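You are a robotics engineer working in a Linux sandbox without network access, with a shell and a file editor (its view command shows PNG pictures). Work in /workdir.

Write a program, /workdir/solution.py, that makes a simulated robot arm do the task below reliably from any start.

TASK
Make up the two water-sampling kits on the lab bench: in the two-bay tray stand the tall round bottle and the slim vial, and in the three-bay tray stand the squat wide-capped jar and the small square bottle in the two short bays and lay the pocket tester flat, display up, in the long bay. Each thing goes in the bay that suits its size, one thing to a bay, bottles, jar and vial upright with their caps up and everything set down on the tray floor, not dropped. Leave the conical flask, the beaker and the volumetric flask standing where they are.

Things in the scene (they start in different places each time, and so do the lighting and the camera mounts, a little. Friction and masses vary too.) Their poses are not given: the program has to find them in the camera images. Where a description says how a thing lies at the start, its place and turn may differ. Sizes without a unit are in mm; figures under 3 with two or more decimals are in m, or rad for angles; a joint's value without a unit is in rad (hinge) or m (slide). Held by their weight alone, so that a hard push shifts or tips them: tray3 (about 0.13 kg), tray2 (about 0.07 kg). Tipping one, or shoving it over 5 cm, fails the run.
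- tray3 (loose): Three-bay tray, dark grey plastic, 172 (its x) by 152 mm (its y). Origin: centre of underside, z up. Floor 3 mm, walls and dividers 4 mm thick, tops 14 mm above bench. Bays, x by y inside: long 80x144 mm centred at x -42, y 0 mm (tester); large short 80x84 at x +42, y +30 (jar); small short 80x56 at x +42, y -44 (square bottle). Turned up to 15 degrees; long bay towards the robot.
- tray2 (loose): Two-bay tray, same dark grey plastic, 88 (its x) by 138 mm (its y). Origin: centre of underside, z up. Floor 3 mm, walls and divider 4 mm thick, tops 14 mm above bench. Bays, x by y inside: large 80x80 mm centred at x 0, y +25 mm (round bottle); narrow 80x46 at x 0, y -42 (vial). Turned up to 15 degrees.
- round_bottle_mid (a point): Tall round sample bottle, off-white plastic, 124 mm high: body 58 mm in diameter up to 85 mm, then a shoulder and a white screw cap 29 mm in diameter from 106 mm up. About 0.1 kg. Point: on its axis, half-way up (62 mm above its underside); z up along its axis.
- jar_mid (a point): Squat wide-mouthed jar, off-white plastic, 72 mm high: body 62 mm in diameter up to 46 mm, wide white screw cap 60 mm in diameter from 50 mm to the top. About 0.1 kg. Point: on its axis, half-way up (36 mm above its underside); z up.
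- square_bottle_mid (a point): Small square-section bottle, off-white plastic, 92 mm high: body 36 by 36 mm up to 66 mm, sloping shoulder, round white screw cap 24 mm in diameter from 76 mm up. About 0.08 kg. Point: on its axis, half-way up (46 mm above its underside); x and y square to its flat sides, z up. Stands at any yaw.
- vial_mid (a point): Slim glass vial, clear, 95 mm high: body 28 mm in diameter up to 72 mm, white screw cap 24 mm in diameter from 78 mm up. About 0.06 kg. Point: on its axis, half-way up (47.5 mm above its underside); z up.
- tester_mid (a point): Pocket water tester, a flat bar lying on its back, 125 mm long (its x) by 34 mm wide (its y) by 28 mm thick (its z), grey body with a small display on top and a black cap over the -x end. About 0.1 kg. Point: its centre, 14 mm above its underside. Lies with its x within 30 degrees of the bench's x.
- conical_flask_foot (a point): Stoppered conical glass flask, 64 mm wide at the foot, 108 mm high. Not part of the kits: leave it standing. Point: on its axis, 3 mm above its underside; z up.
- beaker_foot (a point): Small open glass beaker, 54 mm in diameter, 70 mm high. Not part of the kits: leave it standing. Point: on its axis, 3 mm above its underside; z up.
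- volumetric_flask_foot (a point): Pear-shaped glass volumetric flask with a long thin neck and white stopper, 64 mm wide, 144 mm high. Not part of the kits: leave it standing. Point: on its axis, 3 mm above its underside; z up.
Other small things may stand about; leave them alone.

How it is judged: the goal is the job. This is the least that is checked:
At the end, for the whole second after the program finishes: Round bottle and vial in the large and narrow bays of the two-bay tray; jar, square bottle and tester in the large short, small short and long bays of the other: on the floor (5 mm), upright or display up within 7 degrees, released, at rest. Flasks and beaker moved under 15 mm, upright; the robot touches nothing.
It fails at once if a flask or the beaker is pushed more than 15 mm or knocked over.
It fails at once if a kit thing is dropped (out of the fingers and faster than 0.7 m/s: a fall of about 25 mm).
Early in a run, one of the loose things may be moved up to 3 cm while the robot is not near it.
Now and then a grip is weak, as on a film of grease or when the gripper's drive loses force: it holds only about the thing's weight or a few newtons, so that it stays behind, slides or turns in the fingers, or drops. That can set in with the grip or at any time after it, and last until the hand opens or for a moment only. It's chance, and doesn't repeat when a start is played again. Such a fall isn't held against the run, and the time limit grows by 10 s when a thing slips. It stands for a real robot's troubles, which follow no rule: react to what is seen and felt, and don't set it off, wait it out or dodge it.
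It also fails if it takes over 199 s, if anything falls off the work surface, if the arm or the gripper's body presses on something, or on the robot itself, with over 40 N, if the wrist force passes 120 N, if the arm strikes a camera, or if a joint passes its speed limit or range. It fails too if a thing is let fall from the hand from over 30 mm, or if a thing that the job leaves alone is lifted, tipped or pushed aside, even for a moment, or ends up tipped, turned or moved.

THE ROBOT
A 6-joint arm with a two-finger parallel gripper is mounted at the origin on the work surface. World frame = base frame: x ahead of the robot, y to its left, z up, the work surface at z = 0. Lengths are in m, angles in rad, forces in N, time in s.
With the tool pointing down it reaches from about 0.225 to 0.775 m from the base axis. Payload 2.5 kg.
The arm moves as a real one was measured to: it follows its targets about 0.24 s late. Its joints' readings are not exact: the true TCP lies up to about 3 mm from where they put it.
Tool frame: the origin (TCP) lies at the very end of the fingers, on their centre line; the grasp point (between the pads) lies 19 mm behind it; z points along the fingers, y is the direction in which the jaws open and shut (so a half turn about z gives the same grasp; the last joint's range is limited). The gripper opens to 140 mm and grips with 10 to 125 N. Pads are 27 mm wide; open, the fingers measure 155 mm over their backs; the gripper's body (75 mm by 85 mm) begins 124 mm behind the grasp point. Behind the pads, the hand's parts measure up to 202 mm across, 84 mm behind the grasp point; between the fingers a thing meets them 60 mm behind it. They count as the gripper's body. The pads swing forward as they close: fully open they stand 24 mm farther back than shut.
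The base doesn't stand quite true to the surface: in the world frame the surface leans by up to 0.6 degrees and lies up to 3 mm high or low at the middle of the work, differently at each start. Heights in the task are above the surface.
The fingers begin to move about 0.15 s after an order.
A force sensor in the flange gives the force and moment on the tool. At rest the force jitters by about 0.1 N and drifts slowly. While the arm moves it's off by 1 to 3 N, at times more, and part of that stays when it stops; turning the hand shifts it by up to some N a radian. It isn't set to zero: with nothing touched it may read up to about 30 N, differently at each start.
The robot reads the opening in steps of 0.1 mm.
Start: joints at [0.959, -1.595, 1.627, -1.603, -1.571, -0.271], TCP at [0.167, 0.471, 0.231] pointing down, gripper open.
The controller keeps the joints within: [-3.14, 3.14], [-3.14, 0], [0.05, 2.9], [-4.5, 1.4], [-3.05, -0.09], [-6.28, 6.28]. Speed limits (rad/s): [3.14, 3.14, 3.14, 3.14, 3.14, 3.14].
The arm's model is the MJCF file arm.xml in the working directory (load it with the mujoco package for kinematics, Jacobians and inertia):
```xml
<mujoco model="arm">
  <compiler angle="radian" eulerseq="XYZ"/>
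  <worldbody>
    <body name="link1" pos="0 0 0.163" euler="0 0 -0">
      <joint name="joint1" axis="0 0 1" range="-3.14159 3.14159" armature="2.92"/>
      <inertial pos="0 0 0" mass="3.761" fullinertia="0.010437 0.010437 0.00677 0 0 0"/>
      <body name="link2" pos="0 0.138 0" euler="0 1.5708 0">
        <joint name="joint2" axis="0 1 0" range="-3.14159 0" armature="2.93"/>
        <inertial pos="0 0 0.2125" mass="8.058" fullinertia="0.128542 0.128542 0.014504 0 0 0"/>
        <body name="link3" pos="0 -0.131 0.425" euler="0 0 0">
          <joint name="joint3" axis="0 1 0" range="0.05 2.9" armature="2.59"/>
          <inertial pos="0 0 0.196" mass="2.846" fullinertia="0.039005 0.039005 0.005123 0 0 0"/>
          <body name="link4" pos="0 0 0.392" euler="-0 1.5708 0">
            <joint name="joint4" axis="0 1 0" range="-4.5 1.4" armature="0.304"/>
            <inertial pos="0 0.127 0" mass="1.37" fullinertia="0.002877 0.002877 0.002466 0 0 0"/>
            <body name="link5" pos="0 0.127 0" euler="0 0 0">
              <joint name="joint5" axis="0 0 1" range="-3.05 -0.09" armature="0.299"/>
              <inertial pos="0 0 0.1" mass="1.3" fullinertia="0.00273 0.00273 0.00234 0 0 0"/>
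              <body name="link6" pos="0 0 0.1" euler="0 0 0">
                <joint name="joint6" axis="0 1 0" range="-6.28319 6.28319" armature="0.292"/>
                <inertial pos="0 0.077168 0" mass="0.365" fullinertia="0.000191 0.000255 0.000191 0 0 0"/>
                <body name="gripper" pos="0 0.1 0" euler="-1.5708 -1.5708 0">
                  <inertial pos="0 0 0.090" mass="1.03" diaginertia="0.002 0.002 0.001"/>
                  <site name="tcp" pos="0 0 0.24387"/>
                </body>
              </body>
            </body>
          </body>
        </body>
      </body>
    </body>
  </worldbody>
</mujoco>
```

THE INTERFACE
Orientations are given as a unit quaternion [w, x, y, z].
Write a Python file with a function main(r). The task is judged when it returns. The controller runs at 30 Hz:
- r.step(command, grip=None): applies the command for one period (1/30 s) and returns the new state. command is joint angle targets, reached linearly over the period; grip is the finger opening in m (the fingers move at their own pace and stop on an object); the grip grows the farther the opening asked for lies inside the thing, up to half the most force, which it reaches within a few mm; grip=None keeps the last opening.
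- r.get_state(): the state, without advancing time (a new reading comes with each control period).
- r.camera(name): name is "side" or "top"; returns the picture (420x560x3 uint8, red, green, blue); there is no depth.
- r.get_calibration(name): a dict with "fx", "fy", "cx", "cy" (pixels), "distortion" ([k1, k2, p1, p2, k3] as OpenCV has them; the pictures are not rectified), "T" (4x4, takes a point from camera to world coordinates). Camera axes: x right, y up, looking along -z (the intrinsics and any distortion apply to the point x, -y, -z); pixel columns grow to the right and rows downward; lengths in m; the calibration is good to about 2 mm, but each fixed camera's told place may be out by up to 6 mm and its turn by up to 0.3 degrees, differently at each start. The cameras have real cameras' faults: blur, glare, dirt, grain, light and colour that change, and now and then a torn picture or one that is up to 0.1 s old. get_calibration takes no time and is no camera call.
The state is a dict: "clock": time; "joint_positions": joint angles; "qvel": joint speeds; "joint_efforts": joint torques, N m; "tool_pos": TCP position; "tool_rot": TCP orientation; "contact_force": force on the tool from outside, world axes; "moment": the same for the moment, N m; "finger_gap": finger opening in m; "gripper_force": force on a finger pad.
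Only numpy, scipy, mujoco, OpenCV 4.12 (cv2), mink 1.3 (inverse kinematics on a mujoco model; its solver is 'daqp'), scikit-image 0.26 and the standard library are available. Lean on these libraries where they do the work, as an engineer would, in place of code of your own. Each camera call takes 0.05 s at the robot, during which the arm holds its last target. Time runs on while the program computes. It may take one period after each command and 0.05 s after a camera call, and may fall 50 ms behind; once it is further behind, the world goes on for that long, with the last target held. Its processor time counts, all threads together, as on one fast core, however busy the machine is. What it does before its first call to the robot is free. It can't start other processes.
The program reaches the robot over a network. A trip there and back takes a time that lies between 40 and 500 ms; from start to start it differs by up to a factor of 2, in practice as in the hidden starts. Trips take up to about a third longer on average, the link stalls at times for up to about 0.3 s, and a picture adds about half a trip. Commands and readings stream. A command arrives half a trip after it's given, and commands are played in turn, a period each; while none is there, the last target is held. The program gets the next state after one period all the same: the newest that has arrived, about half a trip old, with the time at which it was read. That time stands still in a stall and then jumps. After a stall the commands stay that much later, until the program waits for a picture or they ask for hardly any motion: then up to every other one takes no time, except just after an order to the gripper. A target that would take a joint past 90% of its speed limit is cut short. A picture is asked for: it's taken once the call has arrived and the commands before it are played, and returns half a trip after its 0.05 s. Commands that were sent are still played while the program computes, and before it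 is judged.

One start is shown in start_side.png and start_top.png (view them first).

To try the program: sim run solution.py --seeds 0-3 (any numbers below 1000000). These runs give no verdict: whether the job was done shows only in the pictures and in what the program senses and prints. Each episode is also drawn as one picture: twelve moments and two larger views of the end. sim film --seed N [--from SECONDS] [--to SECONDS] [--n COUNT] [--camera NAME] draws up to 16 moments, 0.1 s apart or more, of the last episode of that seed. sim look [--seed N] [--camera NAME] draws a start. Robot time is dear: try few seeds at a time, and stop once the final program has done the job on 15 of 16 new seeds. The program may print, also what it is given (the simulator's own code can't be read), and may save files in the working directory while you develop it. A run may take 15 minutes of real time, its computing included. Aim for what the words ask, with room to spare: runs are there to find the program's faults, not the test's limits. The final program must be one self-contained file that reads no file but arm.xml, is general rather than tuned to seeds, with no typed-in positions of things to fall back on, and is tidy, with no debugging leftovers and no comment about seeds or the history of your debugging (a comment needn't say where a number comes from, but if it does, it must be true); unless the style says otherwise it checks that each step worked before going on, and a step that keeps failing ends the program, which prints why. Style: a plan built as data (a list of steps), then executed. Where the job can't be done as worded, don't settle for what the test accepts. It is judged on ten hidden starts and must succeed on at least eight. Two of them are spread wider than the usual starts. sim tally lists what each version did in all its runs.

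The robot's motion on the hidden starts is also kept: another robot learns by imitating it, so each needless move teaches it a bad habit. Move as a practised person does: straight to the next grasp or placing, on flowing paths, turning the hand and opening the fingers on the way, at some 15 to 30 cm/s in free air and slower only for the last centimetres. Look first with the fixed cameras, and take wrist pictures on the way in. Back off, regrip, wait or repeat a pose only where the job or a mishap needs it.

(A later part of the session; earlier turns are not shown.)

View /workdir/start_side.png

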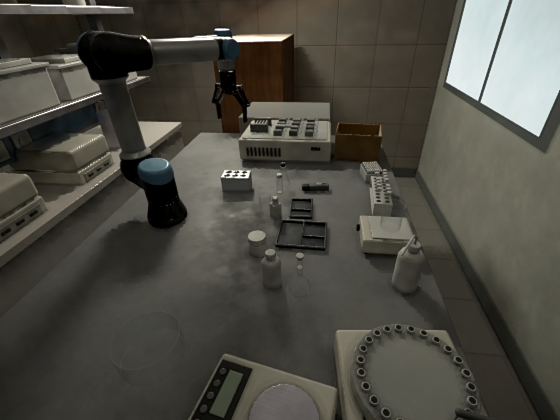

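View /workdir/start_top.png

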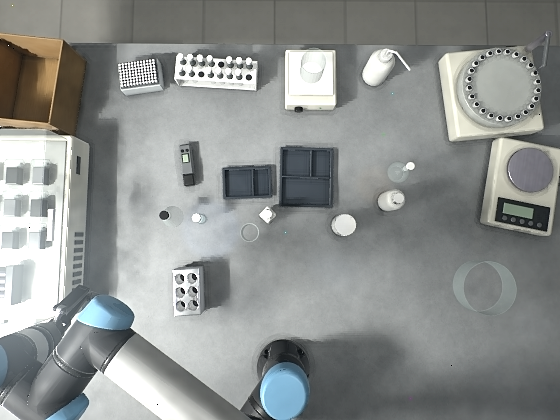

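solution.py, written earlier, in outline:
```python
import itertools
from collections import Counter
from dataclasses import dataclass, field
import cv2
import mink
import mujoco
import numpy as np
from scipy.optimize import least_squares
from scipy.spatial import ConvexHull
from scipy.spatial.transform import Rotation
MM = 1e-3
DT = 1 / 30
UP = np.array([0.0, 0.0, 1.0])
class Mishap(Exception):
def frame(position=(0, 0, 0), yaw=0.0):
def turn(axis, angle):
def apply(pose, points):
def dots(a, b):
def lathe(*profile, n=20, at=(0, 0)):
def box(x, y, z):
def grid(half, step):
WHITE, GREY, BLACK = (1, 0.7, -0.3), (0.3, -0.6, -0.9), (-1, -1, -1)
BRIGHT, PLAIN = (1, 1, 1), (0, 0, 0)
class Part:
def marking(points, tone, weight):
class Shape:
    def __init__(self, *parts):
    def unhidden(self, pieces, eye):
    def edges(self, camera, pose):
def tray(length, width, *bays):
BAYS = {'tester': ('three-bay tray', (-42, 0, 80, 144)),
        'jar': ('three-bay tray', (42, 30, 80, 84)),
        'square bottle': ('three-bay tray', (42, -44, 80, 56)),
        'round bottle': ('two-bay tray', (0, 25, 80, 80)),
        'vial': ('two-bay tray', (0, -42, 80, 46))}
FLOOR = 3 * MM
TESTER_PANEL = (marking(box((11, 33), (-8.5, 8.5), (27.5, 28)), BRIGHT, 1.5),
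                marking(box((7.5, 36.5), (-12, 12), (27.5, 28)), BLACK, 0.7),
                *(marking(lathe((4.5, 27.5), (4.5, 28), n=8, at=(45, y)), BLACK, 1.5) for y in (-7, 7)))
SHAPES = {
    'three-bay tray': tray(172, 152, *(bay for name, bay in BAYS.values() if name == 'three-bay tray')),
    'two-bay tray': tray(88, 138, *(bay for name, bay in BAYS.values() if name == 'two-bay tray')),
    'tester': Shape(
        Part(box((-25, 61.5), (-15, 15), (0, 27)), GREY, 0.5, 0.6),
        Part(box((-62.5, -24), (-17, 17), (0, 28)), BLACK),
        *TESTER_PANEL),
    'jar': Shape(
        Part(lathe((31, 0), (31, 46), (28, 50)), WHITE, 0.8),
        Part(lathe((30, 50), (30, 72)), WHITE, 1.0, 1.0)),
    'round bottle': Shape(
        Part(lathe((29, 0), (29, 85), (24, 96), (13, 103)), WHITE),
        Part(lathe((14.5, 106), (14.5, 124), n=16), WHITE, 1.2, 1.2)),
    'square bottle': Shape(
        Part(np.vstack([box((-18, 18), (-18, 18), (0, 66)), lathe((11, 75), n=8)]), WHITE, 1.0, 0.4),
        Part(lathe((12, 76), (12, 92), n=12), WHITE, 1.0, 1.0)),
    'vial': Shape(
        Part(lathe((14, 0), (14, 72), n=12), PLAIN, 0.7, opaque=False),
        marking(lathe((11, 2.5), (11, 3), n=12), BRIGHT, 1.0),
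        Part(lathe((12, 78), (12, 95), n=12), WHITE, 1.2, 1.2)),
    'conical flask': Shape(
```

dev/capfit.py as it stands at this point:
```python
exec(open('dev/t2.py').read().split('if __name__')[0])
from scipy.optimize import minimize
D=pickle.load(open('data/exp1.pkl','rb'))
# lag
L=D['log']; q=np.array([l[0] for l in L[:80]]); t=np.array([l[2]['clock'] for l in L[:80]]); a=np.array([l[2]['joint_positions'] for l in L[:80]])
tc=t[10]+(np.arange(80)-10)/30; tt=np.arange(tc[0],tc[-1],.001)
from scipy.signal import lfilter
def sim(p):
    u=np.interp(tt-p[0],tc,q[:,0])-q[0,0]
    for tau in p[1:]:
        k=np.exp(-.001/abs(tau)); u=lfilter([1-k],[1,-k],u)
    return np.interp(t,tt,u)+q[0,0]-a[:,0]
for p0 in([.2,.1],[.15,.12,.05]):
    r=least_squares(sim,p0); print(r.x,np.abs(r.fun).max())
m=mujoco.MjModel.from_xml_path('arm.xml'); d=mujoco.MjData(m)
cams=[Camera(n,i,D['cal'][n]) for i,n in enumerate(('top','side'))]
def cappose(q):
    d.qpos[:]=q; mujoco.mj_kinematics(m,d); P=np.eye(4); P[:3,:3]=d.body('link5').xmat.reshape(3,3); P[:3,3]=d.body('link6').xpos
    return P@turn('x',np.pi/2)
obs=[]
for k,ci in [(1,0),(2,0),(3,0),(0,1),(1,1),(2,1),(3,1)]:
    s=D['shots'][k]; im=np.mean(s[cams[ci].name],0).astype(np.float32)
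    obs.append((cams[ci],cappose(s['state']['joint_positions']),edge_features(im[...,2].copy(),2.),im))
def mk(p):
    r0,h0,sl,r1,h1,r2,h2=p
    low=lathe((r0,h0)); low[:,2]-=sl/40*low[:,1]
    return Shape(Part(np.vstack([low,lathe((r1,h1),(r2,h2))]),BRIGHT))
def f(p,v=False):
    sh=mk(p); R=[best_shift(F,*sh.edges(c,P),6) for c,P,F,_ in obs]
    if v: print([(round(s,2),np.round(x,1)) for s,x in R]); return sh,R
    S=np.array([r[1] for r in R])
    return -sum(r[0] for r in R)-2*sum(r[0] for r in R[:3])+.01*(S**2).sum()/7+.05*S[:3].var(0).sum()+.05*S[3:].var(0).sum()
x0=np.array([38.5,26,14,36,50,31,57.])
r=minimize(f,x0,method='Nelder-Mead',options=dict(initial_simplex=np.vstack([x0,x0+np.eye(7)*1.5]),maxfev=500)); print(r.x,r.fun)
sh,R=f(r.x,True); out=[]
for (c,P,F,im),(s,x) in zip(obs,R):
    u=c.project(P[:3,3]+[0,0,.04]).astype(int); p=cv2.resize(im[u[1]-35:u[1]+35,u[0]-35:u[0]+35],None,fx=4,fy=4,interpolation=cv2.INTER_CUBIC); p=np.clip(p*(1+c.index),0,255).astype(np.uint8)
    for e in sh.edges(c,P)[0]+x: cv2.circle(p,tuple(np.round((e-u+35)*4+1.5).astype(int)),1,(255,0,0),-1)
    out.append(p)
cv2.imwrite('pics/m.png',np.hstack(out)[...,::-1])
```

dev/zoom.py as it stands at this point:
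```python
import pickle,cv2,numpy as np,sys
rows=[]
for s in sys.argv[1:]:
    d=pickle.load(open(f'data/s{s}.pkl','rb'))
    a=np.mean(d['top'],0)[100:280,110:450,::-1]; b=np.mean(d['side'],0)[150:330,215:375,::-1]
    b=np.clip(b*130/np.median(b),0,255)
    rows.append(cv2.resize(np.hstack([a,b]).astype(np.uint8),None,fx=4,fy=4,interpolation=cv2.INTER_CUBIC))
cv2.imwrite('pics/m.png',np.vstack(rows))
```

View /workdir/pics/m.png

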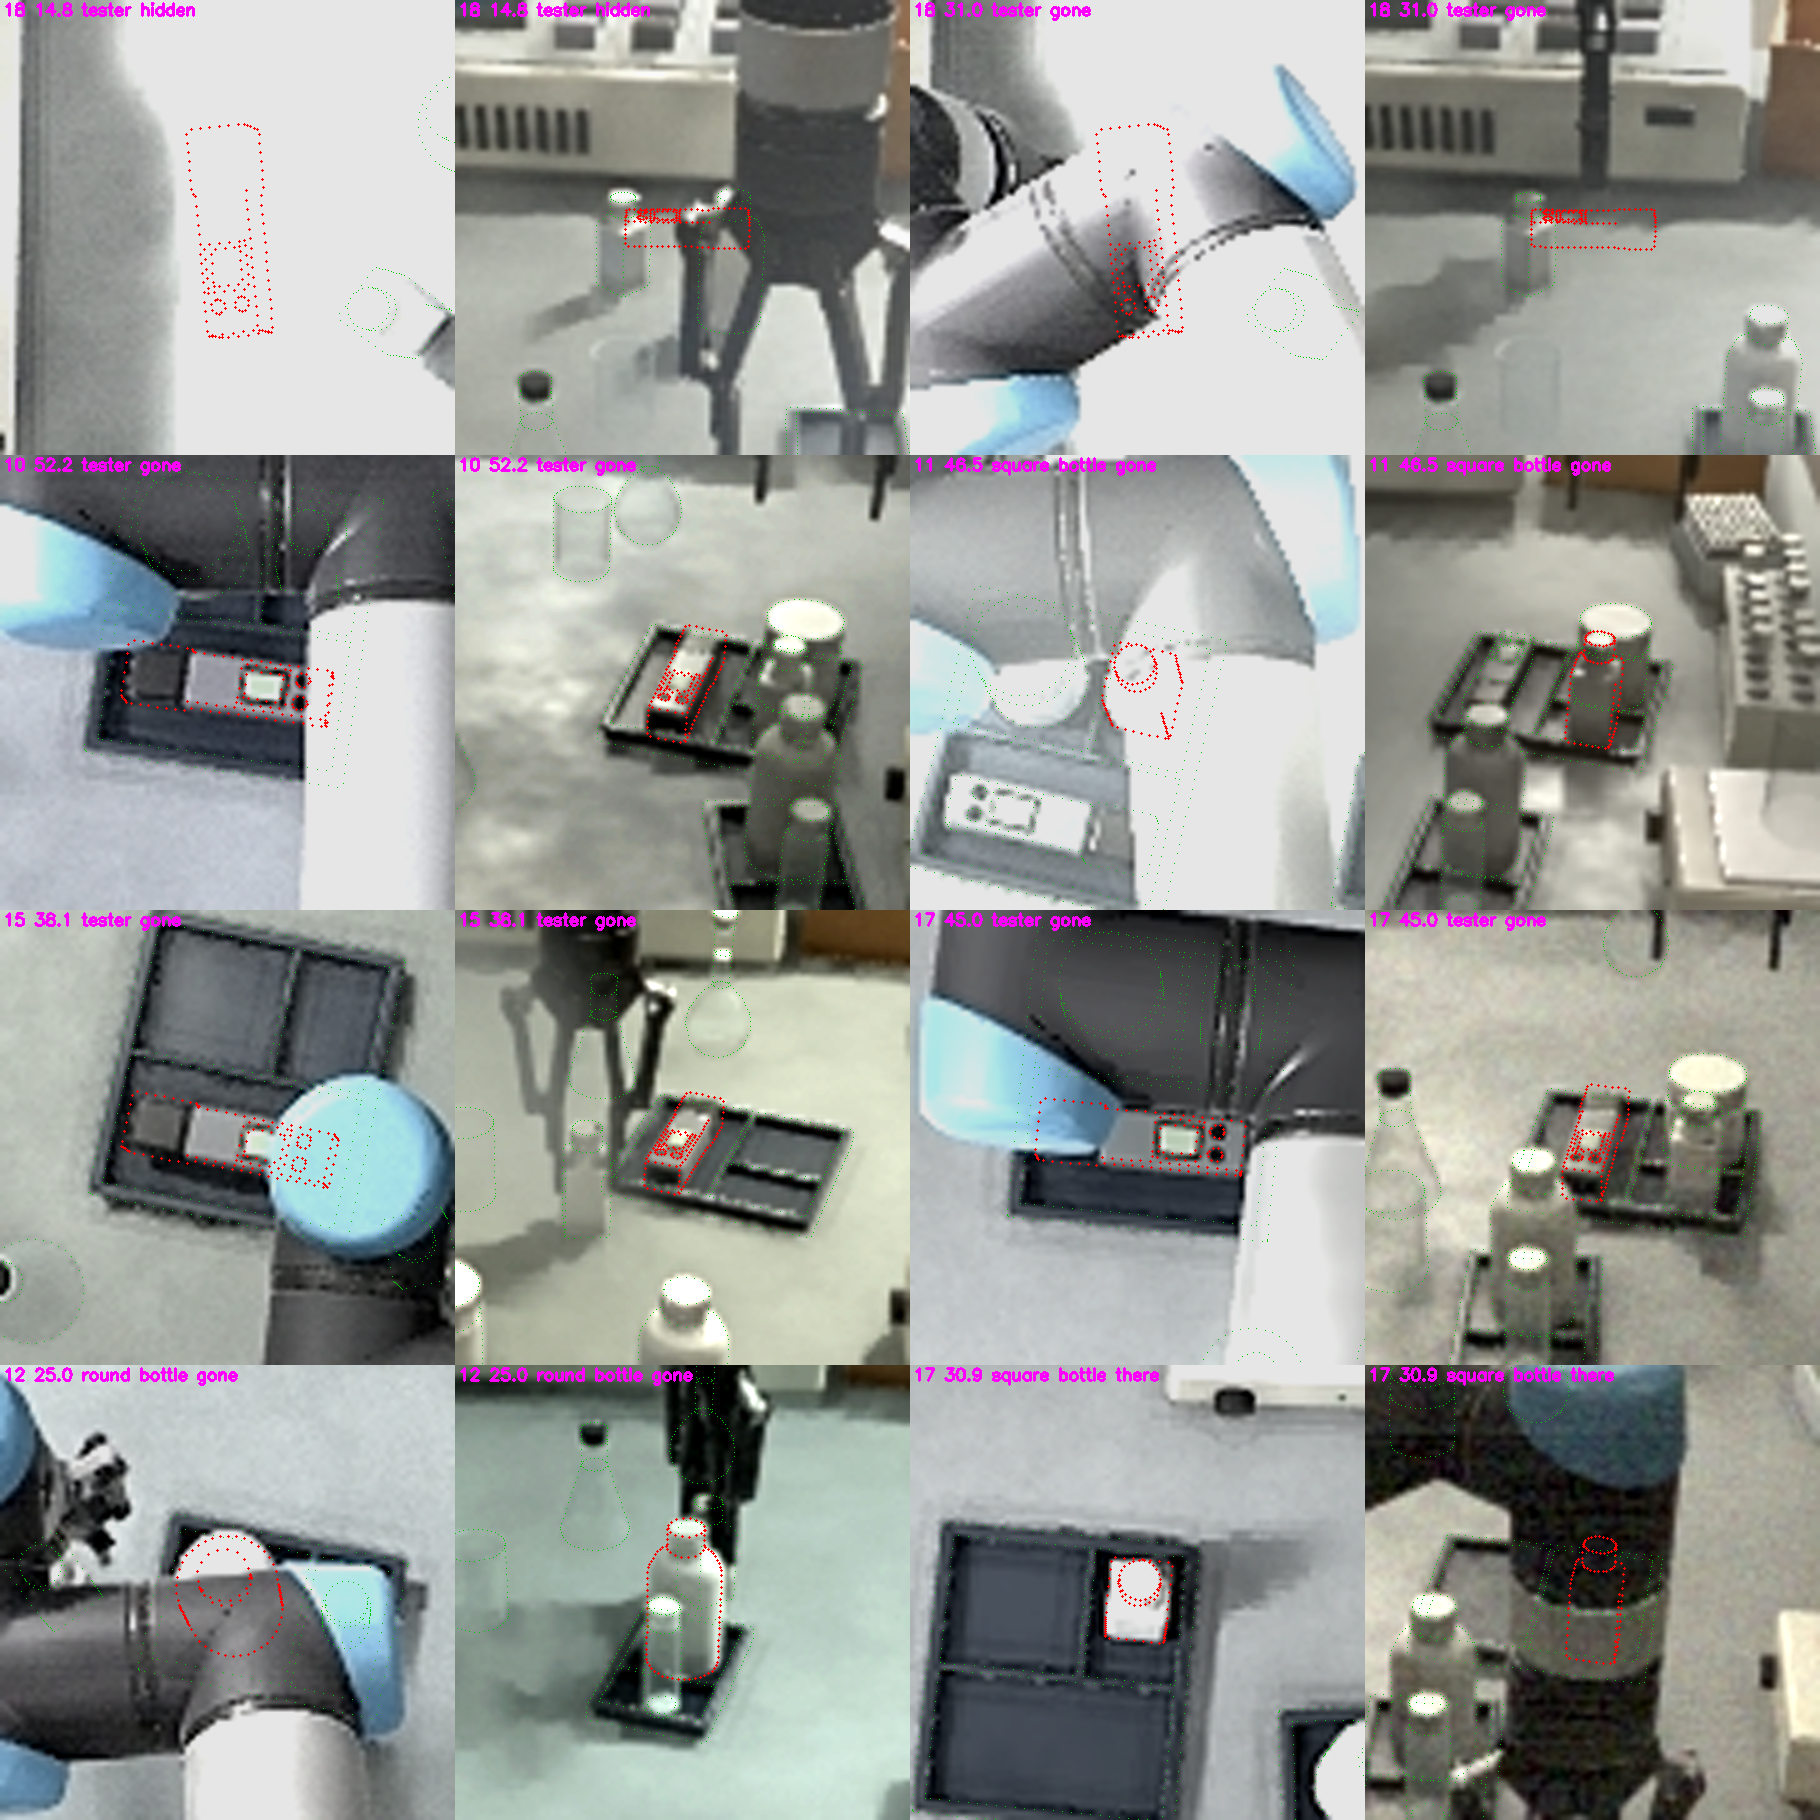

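```bash
cd /workdir; export OMP_NUM_THREADS=1 OPENBLAS_NUM_THREADS=1; cat > dev/capfit2.py <<'E'
import sys,pickle,glob; sys.path.insert(0,'.')
from solution import *
from scipy.optimize import minimize
np.set_printoptions(precision=1,suppress=True,linewidth=200)
arm=Arm(); obs=[]; E=[]
for f in sorted(glob.glob('data/r*.pkl')):
    D=pickle.load(open(f,'rb')); L=[e for e in D['ev'] if e[0]=='look'][:12]
    print(f,L[-1][8][0]*1e3,L[-1][8][1]*1e3,L[-1][9]*1e3); E.append(np.r_[L[-1][8][0],L[-1][8][1],L[-1][9]])
    cams=[Camera(n,i,D['cal'][n]) for i,n in enumerate(('top','side'))]
    for c,x in zip(cams,L[-1][8]): c.correct(x)
    for e in L[::2]:
        for c,(n,im,st) in zip(cams,D['shots'][e[5]-2:e[5]]):
            arm.state=st; obs.append((c,arm.wrist_cap(),edge_features(im[...,2].astype(np.float32),2.),im,f))
print(np.mean(E,0)*1e3,np.std(E,0)*1e3)
def mk(p):
    r0,h0,sl,r1,h1,r2,h2=p
    return Shape(Part(np.vstack([lathe((r0,h0))@[[1,0,0],[0,1,-sl/40],[0,0,1]],lathe((r1,h1),(r2,h2))]),BRIGHT))
def f(p,v=False):
    sh=mk(p); R=[best_shift(o[2],*sh.edges(o[0],o[1]),3) for o in obs]
    S=np.array([r[1] for r in R]); sc=np.array([r[0] for r in R])
    if v: print('score',sc[::2].mean().round(2),sc[1::2].mean().round(2),'shift',S[::2].mean(0),S[::2].std(0),S[1::2].mean(0),S[1::2].std(0)); return sh,R
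    return -sc.mean()+.02*np.minimum(S**2,2).mean()
x0=np.array([38.5,24,16,35.5,49,31,57.]); f(x0,True)
r=minimize(f,x0,method='Nelder-Mead',options=dict(initial_simplex=np.vstack([x0,x0+np.eye(7)*1.5]),maxfev=300)); print(r.x,r.fun)
sh,R=f(r.x,True); out=[]
for (c,P,F,im,fn),(s,x) in list(zip(obs,R))[::2][::2][:28]:
    u=c.project(apply(P,UP*.04)).astype(int); p=cv2.resize(cv2.getRectSubPix(im,(71,71),tuple(map(float,u))),None,fx=4,fy=4,interpolation=cv2.INTER_CUBIC)
    for e in sh.edges(c,P)[0]+x: cv2.circle(p,tuple(np.round((e-u+35)*4+1.5).astype(int)),1,(255,0,0),-1)
    cv2.putText(p,'%s %.2f %s'%(fn[5:-4],s,x),(3,15),0,.5,(255,0,255),2); out.append(p)
cv2.imwrite('pics/m.png',np.vstack([np.hstack(out[i:i+7]) for i in range(0,28,7)])[...,::-1])
E
python dev/capfit2.py
```

View /workdir/pics/m.png

View /workdir/pics/film_32_18.png

```text
data/r0.pkl [-0.5 -3.3  1.4  0.4 -1.2  1. ] [ 1.  -3.   3.5 -0.8  0.6 -4. ] [1.4 3.3 1.7]
data/r1.pkl [ 0.9 -4.4  9.5 -2.1 -0.8 -1.6] [-1.1  0.6  2.6  0.6 -0.4 -0.6] [ 0.3 -3.9  0. ]
data/r10.pkl [ 2.  -3.6  2.3 -1.2 -2.4 -0.3] [ 0.9 -3.5 -0.9 -2.7  0.2 -1.4] [ 2.2 -1.8  2.5]
data/r11.pkl [ 3.6 -2.6  1.1 -1.4 -3.4  1.1] [ 0.1 -1.2 -1.3 -1.4  2.3 -2.6] [-0.7  5.1 -2.9]
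data/r12.pkl [ 2.4 -4.3  1.5 -2.6  0.5 -0.1] [ 1.1 -3.   0.2  0.5 -0.7 -3.9] [ 2.2  4.8 -5.8]
data/r15.pkl [-1.3 -2.4  1.  -0.9  0.2 -2.4] [-1.7 -1.1  1.   1.1  0.5  0. ] [-0.3  3.8  4.8]
data/r16.pkl [ 2.7 -1.1  4.1  2.1 -2.1  0.2] [ 0.2 -1.4  2.4  0.3  2.  -1.6] [ 2.5  3.3 -3.4]
data/r17.pkl [ 5.5 -4.6  3.2 -1.9 -3.8 -1.4] [ 2.9 -2.8 -0.4 -0.6  0.5 -2.1] [0.6 5.6 7.5]
data/r18.pkl [-0.4 -3.1  3.1 -0.8  0.7  0.9] [-0.5 -2.7 -0.4 -2.2 -0.4  0.6] [ 2.8  9.  -3.6]
data/r9.pkl [-1.6 -4.2  1.2 -1.3  2.4  0.7] [ 1.3 -3.8  3.6  0.  -1.5 -2.7] [ 1.6 -3.9 -4.4]
[ 1.3 -3.4  2.8 -1.  -1.  -0.2  0.4 -2.2  1.  -0.5  0.3 -1.8  1.3  2.5 -0.4] [2.2 1.1 2.4 1.3 1.9 1.2 1.3 1.3 1.8 1.2 1.1 1.5 1.2 4.1 4.2]
score 0.61 0.64 shift [-0.1  0. ] [1.2 0.8] [-0.1  0.1] [0.9 0.3]
[36.4 22.1 16.3 34.3 48.7 32.1 56.4] -0.6352687023755899
score 0.66 0.63 shift [-0.2  0. ] [1.3 0.8] [-0.1 -0.1] [0.9 0.3]
```

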